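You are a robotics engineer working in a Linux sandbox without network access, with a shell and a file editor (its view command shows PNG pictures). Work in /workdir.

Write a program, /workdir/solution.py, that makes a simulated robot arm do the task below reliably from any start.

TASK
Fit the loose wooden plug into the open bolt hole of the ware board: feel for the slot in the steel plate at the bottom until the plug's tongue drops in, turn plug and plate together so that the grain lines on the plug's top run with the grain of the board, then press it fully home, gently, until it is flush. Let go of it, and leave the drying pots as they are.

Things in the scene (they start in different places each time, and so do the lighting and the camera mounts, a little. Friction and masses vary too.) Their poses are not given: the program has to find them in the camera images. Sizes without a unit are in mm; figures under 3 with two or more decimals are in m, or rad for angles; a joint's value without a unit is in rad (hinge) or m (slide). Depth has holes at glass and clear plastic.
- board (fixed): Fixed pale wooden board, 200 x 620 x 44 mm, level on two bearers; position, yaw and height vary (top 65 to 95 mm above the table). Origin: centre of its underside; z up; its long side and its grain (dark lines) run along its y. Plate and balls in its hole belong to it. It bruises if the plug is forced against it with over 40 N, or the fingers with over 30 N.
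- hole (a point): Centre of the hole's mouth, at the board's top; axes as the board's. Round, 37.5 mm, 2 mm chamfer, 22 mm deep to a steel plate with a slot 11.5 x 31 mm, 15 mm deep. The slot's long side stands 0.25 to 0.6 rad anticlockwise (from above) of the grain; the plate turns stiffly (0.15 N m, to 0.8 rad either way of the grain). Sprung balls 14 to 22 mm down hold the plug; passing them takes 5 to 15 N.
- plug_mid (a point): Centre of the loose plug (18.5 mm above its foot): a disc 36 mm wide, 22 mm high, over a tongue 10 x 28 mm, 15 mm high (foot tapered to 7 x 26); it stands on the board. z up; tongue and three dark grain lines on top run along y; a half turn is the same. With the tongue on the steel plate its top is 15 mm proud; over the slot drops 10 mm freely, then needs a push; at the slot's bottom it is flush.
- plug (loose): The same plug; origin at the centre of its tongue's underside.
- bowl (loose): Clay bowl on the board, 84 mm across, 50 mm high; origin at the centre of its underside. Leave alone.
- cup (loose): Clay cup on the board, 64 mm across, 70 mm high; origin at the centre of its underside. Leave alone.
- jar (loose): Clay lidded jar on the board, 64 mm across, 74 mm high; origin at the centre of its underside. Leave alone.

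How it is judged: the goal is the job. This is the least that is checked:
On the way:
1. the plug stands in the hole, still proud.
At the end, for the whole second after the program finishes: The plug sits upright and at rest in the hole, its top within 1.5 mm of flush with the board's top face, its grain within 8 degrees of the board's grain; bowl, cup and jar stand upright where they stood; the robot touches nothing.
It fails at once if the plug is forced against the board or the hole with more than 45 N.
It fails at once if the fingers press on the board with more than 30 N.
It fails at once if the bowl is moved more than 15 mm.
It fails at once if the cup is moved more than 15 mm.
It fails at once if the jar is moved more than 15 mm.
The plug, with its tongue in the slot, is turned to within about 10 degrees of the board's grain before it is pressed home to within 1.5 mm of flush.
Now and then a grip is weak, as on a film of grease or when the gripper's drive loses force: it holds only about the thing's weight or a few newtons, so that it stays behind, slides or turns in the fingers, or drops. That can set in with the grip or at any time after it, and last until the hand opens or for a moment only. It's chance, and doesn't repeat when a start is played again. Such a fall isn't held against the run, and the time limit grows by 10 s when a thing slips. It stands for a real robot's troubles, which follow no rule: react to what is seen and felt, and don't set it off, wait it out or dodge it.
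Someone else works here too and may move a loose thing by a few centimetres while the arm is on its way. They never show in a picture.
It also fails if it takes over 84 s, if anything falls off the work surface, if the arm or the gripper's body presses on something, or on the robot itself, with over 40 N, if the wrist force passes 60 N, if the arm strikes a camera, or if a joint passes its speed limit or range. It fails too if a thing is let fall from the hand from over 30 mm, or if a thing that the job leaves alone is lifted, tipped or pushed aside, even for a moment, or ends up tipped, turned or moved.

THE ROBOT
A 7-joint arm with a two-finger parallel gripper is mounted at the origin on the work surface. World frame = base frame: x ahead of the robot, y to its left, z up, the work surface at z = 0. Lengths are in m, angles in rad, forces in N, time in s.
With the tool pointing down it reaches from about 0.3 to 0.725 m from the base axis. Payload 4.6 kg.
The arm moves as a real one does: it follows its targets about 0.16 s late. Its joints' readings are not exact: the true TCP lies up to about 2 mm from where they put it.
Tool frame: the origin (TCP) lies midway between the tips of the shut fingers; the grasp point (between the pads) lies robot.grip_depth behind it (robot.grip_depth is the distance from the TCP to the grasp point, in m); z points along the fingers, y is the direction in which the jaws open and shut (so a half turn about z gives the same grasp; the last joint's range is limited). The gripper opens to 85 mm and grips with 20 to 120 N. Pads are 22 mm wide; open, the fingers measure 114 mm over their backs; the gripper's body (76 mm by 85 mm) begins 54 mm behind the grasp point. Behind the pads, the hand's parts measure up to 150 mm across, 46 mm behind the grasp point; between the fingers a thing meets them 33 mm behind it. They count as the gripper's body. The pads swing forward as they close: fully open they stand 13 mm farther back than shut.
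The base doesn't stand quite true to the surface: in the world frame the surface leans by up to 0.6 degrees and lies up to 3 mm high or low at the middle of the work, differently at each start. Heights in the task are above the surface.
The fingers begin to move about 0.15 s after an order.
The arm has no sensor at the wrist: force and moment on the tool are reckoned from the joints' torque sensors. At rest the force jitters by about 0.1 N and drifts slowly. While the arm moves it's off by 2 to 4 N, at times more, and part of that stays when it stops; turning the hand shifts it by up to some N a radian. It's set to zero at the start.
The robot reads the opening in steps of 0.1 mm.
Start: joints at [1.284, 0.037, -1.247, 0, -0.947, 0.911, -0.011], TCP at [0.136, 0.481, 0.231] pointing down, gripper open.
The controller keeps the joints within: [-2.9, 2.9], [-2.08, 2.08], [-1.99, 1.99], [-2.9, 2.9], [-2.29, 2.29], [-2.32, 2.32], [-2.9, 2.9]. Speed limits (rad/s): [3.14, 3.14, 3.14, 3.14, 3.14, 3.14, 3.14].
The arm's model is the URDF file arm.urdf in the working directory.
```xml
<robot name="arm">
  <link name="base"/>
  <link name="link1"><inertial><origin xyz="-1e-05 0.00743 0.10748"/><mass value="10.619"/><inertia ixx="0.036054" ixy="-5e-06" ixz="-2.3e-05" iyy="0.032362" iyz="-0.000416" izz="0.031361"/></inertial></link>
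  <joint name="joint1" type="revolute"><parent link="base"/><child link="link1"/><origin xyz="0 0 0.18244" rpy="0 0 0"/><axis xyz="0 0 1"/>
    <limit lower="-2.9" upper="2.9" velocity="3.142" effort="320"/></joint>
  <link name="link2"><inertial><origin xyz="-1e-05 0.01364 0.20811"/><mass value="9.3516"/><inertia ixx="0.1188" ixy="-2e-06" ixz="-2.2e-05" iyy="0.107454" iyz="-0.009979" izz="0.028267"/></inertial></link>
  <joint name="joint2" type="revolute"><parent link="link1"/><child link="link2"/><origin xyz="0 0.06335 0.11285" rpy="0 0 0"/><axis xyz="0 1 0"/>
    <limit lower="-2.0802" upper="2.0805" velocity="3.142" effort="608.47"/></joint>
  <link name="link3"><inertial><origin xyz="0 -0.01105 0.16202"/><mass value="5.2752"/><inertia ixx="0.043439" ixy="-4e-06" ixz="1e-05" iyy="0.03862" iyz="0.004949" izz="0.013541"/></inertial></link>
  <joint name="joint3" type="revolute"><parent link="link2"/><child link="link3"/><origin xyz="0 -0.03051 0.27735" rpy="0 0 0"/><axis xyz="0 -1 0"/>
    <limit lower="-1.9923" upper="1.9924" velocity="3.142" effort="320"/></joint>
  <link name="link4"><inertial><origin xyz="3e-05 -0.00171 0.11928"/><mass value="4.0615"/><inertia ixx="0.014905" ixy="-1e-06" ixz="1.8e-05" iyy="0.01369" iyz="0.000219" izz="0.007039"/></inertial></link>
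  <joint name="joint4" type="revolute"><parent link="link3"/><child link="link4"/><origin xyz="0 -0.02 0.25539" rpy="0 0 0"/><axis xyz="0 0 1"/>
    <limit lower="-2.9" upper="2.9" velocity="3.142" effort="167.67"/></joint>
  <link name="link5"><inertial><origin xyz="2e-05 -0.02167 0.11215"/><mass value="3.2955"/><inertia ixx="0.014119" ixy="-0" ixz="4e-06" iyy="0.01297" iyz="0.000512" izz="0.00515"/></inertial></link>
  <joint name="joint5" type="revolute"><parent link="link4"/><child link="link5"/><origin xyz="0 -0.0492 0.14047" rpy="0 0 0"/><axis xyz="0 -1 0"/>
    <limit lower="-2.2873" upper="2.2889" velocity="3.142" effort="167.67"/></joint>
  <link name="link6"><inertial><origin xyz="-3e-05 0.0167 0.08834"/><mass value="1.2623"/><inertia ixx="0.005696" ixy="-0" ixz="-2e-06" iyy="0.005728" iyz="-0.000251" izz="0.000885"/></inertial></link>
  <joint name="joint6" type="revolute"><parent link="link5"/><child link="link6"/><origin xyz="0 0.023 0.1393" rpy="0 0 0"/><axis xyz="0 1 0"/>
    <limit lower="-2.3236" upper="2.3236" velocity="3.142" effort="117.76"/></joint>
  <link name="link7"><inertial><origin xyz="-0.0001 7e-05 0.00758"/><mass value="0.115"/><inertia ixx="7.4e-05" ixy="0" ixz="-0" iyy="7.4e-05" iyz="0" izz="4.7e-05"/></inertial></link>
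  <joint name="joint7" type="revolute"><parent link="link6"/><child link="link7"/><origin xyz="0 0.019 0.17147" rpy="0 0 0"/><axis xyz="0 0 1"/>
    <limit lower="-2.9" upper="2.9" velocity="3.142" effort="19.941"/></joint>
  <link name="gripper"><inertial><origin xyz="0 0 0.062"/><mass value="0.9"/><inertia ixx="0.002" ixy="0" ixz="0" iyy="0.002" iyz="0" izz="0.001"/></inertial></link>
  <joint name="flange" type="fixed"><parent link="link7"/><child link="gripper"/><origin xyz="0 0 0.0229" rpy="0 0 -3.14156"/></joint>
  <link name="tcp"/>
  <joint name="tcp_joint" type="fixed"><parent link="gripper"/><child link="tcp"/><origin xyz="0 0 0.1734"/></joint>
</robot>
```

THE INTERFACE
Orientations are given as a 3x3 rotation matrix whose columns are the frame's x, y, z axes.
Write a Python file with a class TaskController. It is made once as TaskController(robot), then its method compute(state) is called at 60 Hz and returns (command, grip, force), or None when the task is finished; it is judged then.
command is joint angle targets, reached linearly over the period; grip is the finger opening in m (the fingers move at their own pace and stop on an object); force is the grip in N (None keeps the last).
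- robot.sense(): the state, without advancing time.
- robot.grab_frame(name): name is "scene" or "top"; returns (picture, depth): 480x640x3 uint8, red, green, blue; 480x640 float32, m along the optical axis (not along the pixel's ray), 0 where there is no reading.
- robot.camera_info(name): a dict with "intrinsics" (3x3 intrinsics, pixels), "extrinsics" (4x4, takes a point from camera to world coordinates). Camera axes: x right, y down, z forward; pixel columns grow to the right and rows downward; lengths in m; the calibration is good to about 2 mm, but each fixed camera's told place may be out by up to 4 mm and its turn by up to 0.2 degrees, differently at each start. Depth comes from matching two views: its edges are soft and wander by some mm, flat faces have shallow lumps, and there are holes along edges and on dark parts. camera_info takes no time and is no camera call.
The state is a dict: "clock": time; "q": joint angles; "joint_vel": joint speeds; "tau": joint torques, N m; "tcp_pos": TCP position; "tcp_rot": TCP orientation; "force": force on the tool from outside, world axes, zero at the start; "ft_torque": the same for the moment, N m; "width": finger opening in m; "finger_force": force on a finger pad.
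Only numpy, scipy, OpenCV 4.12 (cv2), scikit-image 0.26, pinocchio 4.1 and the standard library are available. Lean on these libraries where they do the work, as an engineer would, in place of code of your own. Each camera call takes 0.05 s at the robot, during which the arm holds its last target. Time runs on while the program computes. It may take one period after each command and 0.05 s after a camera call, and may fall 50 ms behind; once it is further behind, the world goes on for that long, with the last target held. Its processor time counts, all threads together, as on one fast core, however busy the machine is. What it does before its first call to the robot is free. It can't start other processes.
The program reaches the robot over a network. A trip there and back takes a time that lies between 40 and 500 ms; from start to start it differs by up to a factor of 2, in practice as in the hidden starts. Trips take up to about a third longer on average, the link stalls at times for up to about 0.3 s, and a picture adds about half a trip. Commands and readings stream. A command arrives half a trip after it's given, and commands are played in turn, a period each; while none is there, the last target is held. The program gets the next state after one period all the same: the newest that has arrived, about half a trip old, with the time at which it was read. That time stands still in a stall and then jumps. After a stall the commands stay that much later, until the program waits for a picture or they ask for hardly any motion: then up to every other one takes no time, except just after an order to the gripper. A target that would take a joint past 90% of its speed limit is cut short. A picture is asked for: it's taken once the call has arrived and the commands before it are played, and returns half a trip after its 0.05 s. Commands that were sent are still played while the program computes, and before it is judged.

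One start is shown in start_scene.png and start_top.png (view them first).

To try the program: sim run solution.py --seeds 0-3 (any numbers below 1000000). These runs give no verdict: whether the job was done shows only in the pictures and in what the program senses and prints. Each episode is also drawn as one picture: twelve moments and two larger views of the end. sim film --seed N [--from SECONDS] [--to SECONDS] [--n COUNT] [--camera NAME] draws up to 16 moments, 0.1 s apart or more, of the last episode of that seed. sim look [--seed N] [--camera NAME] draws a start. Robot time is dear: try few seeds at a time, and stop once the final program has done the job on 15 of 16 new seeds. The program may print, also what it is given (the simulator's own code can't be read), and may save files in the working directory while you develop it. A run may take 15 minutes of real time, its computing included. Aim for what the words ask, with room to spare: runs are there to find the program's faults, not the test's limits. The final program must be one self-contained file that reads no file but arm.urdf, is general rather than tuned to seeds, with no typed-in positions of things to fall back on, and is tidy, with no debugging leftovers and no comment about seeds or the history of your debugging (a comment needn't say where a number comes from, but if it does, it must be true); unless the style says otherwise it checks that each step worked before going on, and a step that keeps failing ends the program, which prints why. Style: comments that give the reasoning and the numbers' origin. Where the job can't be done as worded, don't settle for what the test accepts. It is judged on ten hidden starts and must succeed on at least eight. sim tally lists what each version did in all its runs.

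View /workdir/start_scene.png

View /workdir/start_top.png

```bash
cd /workdir; ls -la; sim --help; sim run --help; nproc; python -V
```

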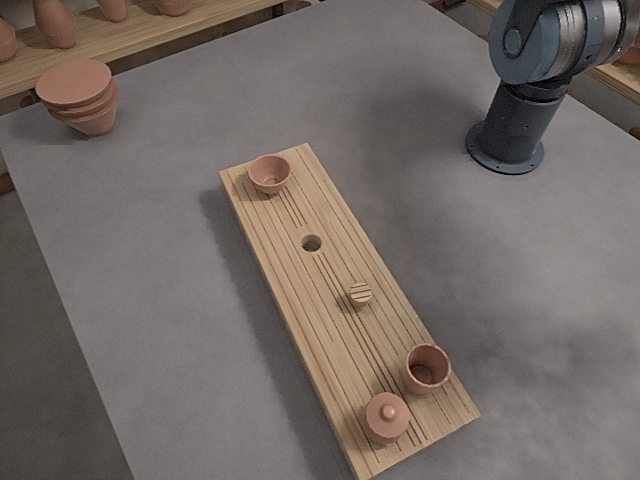

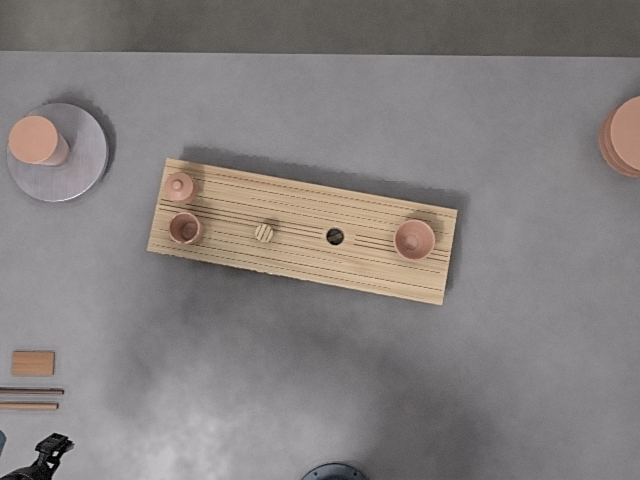

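```text
total 804
drwxr-xr-x  3 agent agent   4096 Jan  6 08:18 .
drwxr-xr-x 23 root  root    4096 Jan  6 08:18 ..
-rw-r--r--  1 agent agent   3485 Jan  1  1970 arm.urdf
drwxr-xr-x  2 agent agent   4096 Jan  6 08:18 pics
-rw-r--r--  1 agent agent 425399 Jan  1  1970 start_scene.png
-rw-r--r--  1 agent agent 380633 Jan  1  1970 start_top.png
usage: sim [-h] {run,look,film,tally} ...

positional arguments:
  {run,look,film,tally}

options:
  -h, --help            show this help message and exit
usage: sim run [-h] [--seeds SEEDS] [--film] program

positional arguments:
  program

options:
  -h, --help     show this help message and exit
  --seeds SEEDS
  --film
4
Python 3.13.15
```

```bash
cd /workdir; mkdir -p data; sim look --help; sim film --help; cat > cap.py <<'E'
import numpy as np, time, os, pickle
class TaskController:
    def __init__(s, robot):
        s.r=robot; s.n=0
    def compute(s, st):
        r=s.r
        print([a for a in dir(r) if not a.startswith('_')], r.grip_depth)
        print(st)
        d={}
        for n in ('scene','top'):
            d[n]=dict(info=r.camera_info(n),frames=[r.grab_frame(n) for _ in range(3)])
            print(n,d[n]['info'], r.sense()['clock'])
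        pickle.dump(d,open('data/cap_%d.pkl'%time.time_ns(),'wb'))
        return None
E
sim run cap.py --seeds 0-5; ls data pics
```

```text
usage: sim look [-h] [--seed SEED] [--camera CAMERA]

options:
  -h, --help       show this help message and exit
  --seed SEED
  --camera CAMERA
usage: sim film [-h] [--seed SEED] [--from START] [--to STOP] [--n N]
                [--camera CAMERA]

options:
  -h, --help       show this help message and exit
  --seed SEED
  --from START
  --to STOP
  --n N
  --camera CAMERA
seed 0: ran (2.88 s)
  peaks (forces smoothed over 0.04 s; joint_speed as a share of its limit): {'wrist_N': 0.05, 'joint_speed': 0.0}
  printed:
    ['Unreachable', 'camera_info', 'grab_frame', 'grip_depth', 'sense'] 0.0187
    {'clock': 0.0, 'q': array([ 1.28369189e+00,  3.71159406e-02, -1.24701969e+00,  6.22207840e-05,
           -9.47186550e-01,  9.10674524e-01, -1.12840824e-02]), 'joint_vel': array([-0.00056275, -0.001499  ,  0.00067073,  0.00032596, -0.00034208,
            0.00100191,  0.00014956]), 'tau': array([-6.42347325e-02, -5.60048062e+01,  5.26466386e+01, -3.02859879e+00,
            7.03428482e+00,  4.07738685e-02,  6.42698400e-03]), 'tcp_pos': array([0.13610893, 0.48099593, 0.23114327]), 'tcp_rot': array([[ 2.72352022e-01,  9.62197665e-01, -1.71650670e-04],
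           [ 9.62197596e-01, -2.72352069e-01, -3.70617022e-04],
           [-4.03356249e-04, -6.42235668e-05, -9.99999917e-01]]), 'force': array([0., 0., 0.]), 'ft_torque': array([-0.00181094, -0.00117138, -0.00272394]), 'finger_force': 0.0, 'width': 0.08539799999999999}
    scene {'intrinsics': array([[436.33459244,   0.        , 325.87706346],
           [  0.        , 436.33459244, 236.68105346],
           [  0.        ,   0.        ,   1.        ]]), 'extrinsics': array([[-0.81083981,  0.49260635, -0.31603447,  0.81266727],
           [ 0.5851893 ,  0.69123609, -0.4239648 ,  0.38054333],
           [ 0.00960668, -0.52870753, -0.8487497 ,  0.78090359],
           [ 0.        ,  0.        ,  0.        ,  1.        ]])} 0.7167
    top {'intrinsics': array([[573.35210076,   0.        , 316.2565475 ],
           [  0.        , 573.35210076, 239.52819827],
           [  0.        ,   0.        ,   1.        ]]), 'extrinsics': array([[-0.00591343, -0.99271046,  0.12037843,  0.43406284],
           [-0.99997662,  0.00628372,  0.00269671,  0.02175336],
           [-0.00343347, -0.12035967, -0.99272441,  1.24028137],
           [ 0.        ,  0.        ,  0.        ,  1.        ]])} 1.5083
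seed 1: ran (3.08 s)
  peaks (forces smoothed over 0.04 s; joint_speed as a share of its limit): {'wrist_N': 0.03, 'joint_speed': 0.0}
  printed:
    ['Unreachable', 'camera_info', 'grab_frame', 'grip_depth', 'sense'] 0.0187
    {'clock': 0.0, 'q': array([ 1.28370481e+00,  3.71854838e-02, -1.24720972e+00,  5.31068166e-05,
           -9.47186775e-01,  9.10702385e-01, -1.13043176e-02]), 'joint_vel': array([-4.94474066e-04, -8.60327830e-05,  6.28944514e-04,  5.49024331e-04,
            2.96463239e-04,  2.76441518e-04,  3.54219075e-04]), 'tau': array([-4.32253332e-01, -5.03059768e+01,  4.82544087e+01, -2.50179475e+00,
            5.32041901e+00,  1.36413160e-02,  6.35399750e-03]), 'tcp_pos': array([0.13608422, 0.48092005, 0.23101553]), 'tcp_rot': array([[ 2.72322550e-01,  9.62205991e-01, -2.44716186e-04],
           [ 9.62205774e-01, -2.72322653e-01, -6.48977693e-04],
           [-6.91091985e-04, -5.87360668e-05, -9.99999759e-01]]), 'force': array([0., 0., 0.]), 'ft_torque': array([ 0.00268801, -0.00615005,  0.00181956]), 'finger_force': 0.0, 'width': 0.08539799999999999}
    scene {'intrinsics': array([[436.33459244,   0.        , 325.87706346],
           [  0.        , 436.33459244, 236.68105346],
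           [  0.        ,   0.        ,   1.        ]]), 'extrinsics': array([[-0.77805708,  0.52668248, -0.34239268,  0.82056906],
           [ 0.62810761,  0.66125723, -0.41014596,  0.36329022],
           [ 0.01039295, -0.53417642, -0.84530914,  0.73748393],
           [ 0.        ,  0.        ,  0.        ,  1.        ]])} 0.8083
    top {'intrinsics': array([[573.35210076,   0.        , 316.2565475 ],
           [  0.        , 573.35210076, 239.52819827],
           [  0.        ,   0.        ,   1.        ]]), 'extrinsics': array([[-2.01157137e-02, -9.92411044e-01,  1.21308192e-01,
             4.29260708e-01],
           [-9.99796815e-01,  2.01246513e-02, -1.15161455e-03,
             3.91657446e-02],
           [-1.29841007e-03, -1.21306710e-01, -9.92614223e-01,
             1.26133132e+00],
           [ 0.00000000e+00,  0.00000000e+00,  0.00000000e+00,
             1.00000000e+00]])} 1.6833
seed 2: ran (2.9 s)
  peaks (forces smoothed over 0.04 s; joint_speed as a share of its limit): {'wrist_N': 0.03, 'joint_speed': 0.0}
  printed:
    ['Unreachable', 'camera_info', 'grab_frame', 'grip_depth', 'sense'] 0.0187
    {'clock': 0.0, 'q': array([ 1.28371519e+00,  3.71880897e-02, -1.24720361e+00,  6.09777126e-05,
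           -9.47194564e-01,  9.10709015e-01, -1.12975693e-02]), 'joint_vel': array([ 3.40893872e-04,  1.20153068e-04,  1.68971462e-04, -6.30114468e-04,
            6.84558309e-05,  1.28877572e-04, -1.22686745e-04]), 'tau': array([ 2.42106069e-02, -5.09582396e+01,  4.82956405e+01, -2.45207645e+00,
            7.01438580e+00,  4.65833939e-02, -1.10495168e-03]), 'tcp_pos': array([0.13607457, 0.48091863, 0.23101632]), 'tcp_rot': array([[ 2.72316910e-01,  9.62207585e-01, -2.55039683e-04],
           [ 9.62207362e-01, -2.72317021e-01, -6.57311253e-04],
           [-7.01921520e-04, -6.64040917e-05, -9.99999751e-01]]), 'force': array([0., 0., 0.]), 'ft_torque': array([ 0.00067697,  0.00353178, -0.00192354]), 'finger_force': 0.0, 'width': 0.08539799999999999}
    scene {'intrinsics': array([[436.33459244,   0.        , 325.87706346],
           [  0.        , 436.33459244, 236.68105346],
           [  0.        ,   0.        ,   1.        ]]), 'extrinsics': array([[-0.80256595,  0.50396058, -0.31923602,  0.83112969],
           [ 0.59645026,  0.66743544, -0.44584417,  0.38412066],
           [-0.01161845, -0.54822776, -0.83624837,  0.76639569],
           [ 0.        ,  0.        ,  0.        ,  1.        ]])} 0.725
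    top {'intrinsics': array([[573.35210076,   0.        , 316.2565475 ],
           [  0.        , 573.35210076, 239.52819827],
           [  0.        ,   0.        ,   1.        ]]), 'extrinsics': array([[ 0.01480682, -0.9919265 ,  0.12594671,  0.42627025],
           [-0.99968558, -0.01723508, -0.01821224,  0.04762351],
           [ 0.0202359 , -0.12563745, -0.99186982,  1.26263606],
           [ 0.        ,  0.        ,  0.        ,  1.        ]])} 1.5333
seed 3: ran (2.61 s)
  peaks (forces smoothed over 0.04 s; joint_speed as a share of its limit): {'wrist_N': 0.05, 'joint_speed': 0.0}
  printed:
    ['Unreachable', 'camera_info', 'grab_frame', 'grip_depth', 'sense'] 0.0187
    {'clock': 0.0, 'q': array([ 1.28370166e+00,  3.71201243e-02, -1.24703618e+00,  5.83748805e-05,
           -9.47170064e-01,  9.10695895e-01, -1.12944378e-02]), 'joint_vel': array([ 1.68124033e-04, -3.78206509e-04,  7.88957246e-04, -6.70273569e-06,
            1.97734685e-04, -2.09750084e-04,  1.62518642e-04]), 'tau': array([ 4.75626977e-01, -5.60171123e+01,  5.26397757e+01, -2.37865676e+00,
            7.03332710e+00,  4.40646452e-02,  7.76375604e-03]), 'tcp_pos': array([0.13610417, 0.48099072, 0.23113495]), 'tcp_rot': array([[ 2.72333702e-01,  9.62202850e-01, -1.75346715e-04],
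           [ 9.62202770e-01, -2.72333752e-01, -3.96175515e-04],
           [-4.28954038e-04, -6.08271504e-05, -9.99999906e-01]]), 'force': array([0., 0., 0.]), 'ft_torque': array([-0.00178899, -0.00248702, -0.00380308]), 'finger_force': 0.0, 'width': 0.08539799999999999}
    scene {'intrinsics': array([[436.33459244,   0.        , 325.87706346],
           [  0.        , 436.33459244, 236.68105346],
           [  0.        ,   0.        ,   1.        ]]), 'extrinsics': array([[-0.79557023,  0.51716696, -0.31560474,  0.82345213],
           [ 0.60576524,  0.66971632, -0.42956783,  0.3713337 ],
           [-0.01079264, -0.53293376, -0.84608813,  0.76644616],
           [ 0.        ,  0.        ,  0.        ,  1.        ]])} 0.5917
    top {'intrinsics': array([[573.35210076,   0.        , 316.2565475 ],
           [  0.        , 573.35210076, 239.52819827],
           [  0.        ,   0.        ,   1.        ]]), 'extrinsics': array([[ 0.02335966, -0.99422711,  0.10472238,  0.42922038],
           [-0.99965892, -0.02200595,  0.01406367,  0.03582818],
           [-0.01167796, -0.10501519, -0.99440205,  1.26106407],
           [ 0.        ,  0.        ,  0.        ,  1.        ]])} 1.2583
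seed 4: ran (2.58 s)
  peaks (forces smoothed over 0.04 s; joint_speed as a share of its limit): {'wrist_N': 0.03, 'joint_speed': 0.0}
  printed:
    ['Unreachable', 'camera_info', 'grab_frame', 'grip_depth', 'sense'] 0.0187
    {'clock': 0.0, 'q': array([ 1.28370612e+00,  3.71856757e-02, -1.24720602e+00,  6.89299933e-05,
           -9.47184726e-01,  9.10696328e-01, -1.13163624e-02]), 'joint_vel': array([-3.27006572e-04, -2.96427898e-04, -6.45791922e-04,  4.88354598e-04,
            1.02616275e-04, -8.80486463e-04,  7.34549481e-06]), 'tau': array([-2.98475366e-01, -5.02878052e+01,  4.82434942e+01, -2.48573834e+00,
            5.31673939e+00,  1.87702603e-02, -2.78989595e-03]), 'tcp_pos': array([0.13607778, 0.48092657, 0.23101737]), 'tcp_rot': array([[ 2.72305393e-01,  9.62210844e-01, -2.55981100e-04],
           [ 9.62210638e-01, -2.72305503e-01, -6.33541543e-04],
           [-6.79305605e-04, -7.37909591e-05, -9.99999767e-01]]), 'force': array([0., 0., 0.]), 'ft_torque': array([ 0.00706391, -0.0050736 ,  0.00758584]), 'finger_force': 0.0, 'width': 0.08539799999999999}
    scene {'intrinsics': array([[436.33459244,   0.        , 325.87706346],
           [  0.        , 436.33459244, 236.68105346],
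           [  0.        ,   0.        ,   1.        ]]), 'extrinsics': array([[-7.71345131e-01,  5.27051970e-01, -3.56711241e-01,
             8.33325458e-01],
           [ 6.36416863e-01,  6.38340100e-01, -4.33007497e-01,
             4.00574581e-01],
           [-5.14365268e-04, -5.61015273e-01, -8.27805290e-01,
             7.63937554e-01],
           [ 0.00000000e+00,  0.00000000e+00,  0.00000000e+00,
             1.00000000e+00]])} 0.5833
    top {'intrinsics': array([[573.35210076,   0.        , 316.2565475 ],
           [  0.        , 573.35210076, 239.52819827],
           [  0.        ,   0.        ,   1.        ]]), 'extrinsics': array([[ 0.01320062, -0.99189667,  0.12635953,  0.42690691],
           [-0.99983765, -0.01154377,  0.01383557,  0.027897  ],
           [-0.01226479, -0.12652165, -0.99188802,  1.26839725],
           [ 0.        ,  0.        ,  0.        ,  1.        ]])} 1.2167
seed 5: ran (2.87 s)
  peaks (forces smoothed over 0.04 s; joint_speed as a share of its limit): {'wrist_N': 0.05, 'joint_speed': 0.0}
  printed:
    ['Unreachable', 'camera_info', 'grab_frame', 'grip_depth', 'sense'] 0.0187
    {'clock': 0.0, 'q': array([ 1.28370682e+00,  3.71163241e-02, -1.24720922e+00,  4.49282756e-05,
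           -9.47179158e-01,  9.10682100e-01, -1.13192487e-02]), 'joint_vel': array([-3.05958220e-04, -1.64544046e-03, -1.95428371e-04,  8.60715085e-06,
            1.00829732e-03, -6.81775547e-04, -3.41418327e-04]), 'tau': array([-8.07512286e-02, -5.62061178e+01,  4.83080254e+01, -2.48270982e+00,
            6.99922417e+00,  5.01825692e-02,  9.32630881e-03]), 'tcp_pos': array([0.1360913 , 0.48093412, 0.23105123]), 'tcp_rot': array([[ 2.72308498e-01,  9.62209976e-01, -2.09567057e-04],
           [ 9.62209816e-01, -2.72308574e-01, -5.57631727e-04],
           [-5.93625717e-04, -4.97996212e-05, -9.99999823e-01]]), 'force': array([0., 0., 0.]), 'ft_torque': array([-0.00059698,  0.00159793,  0.0025615 ]), 'finger_force': 0.0, 'width': 0.08539799999999999}
    scene {'intrinsics': array([[436.33459244,   0.        , 325.87706346],
           [  0.        , 436.33459244, 236.68105346],
           [  0.        ,   0.        ,   1.        ]]), 'extrinsics': array([[-0.8307739 ,  0.46421816, -0.30710946,  0.81804658],
           [ 0.55630099,  0.71087231, -0.43033681,  0.36485118],
           [ 0.01854545, -0.52835789, -0.84881918,  0.76498039],
           [ 0.        ,  0.        ,  0.        ,  1.        ]])} 0.7167
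    top {'intrinsics': array([[573.35210076,   0.        , 316.2565475 ],
           [  0.        , 573.35210076, 239.52819827],
           [  0.        ,   0.        ,   1.        ]]), 'extrinsics': array([[-0.01480151, -0.99321944,  0.11530854,  0.42796271],
           [-0.9998542 ,  0.0137202 , -0.01016564,  0.04021863],
           [ 0.00851466, -0.1154422 , -0.99327771,  1.25087285],
           [ 0.        ,  0.        ,  0.        ,  1.        ]])} 1.5
6 run
data:
cap_1799223620923199770.pkl
cap_1799223621254388635.pkl
cap_1799223621420523747.pkl
cap_1799223622486687357.pkl
cap_1799223628618780048.pkl
cap_1799223629099098376.pkl

pics:
```

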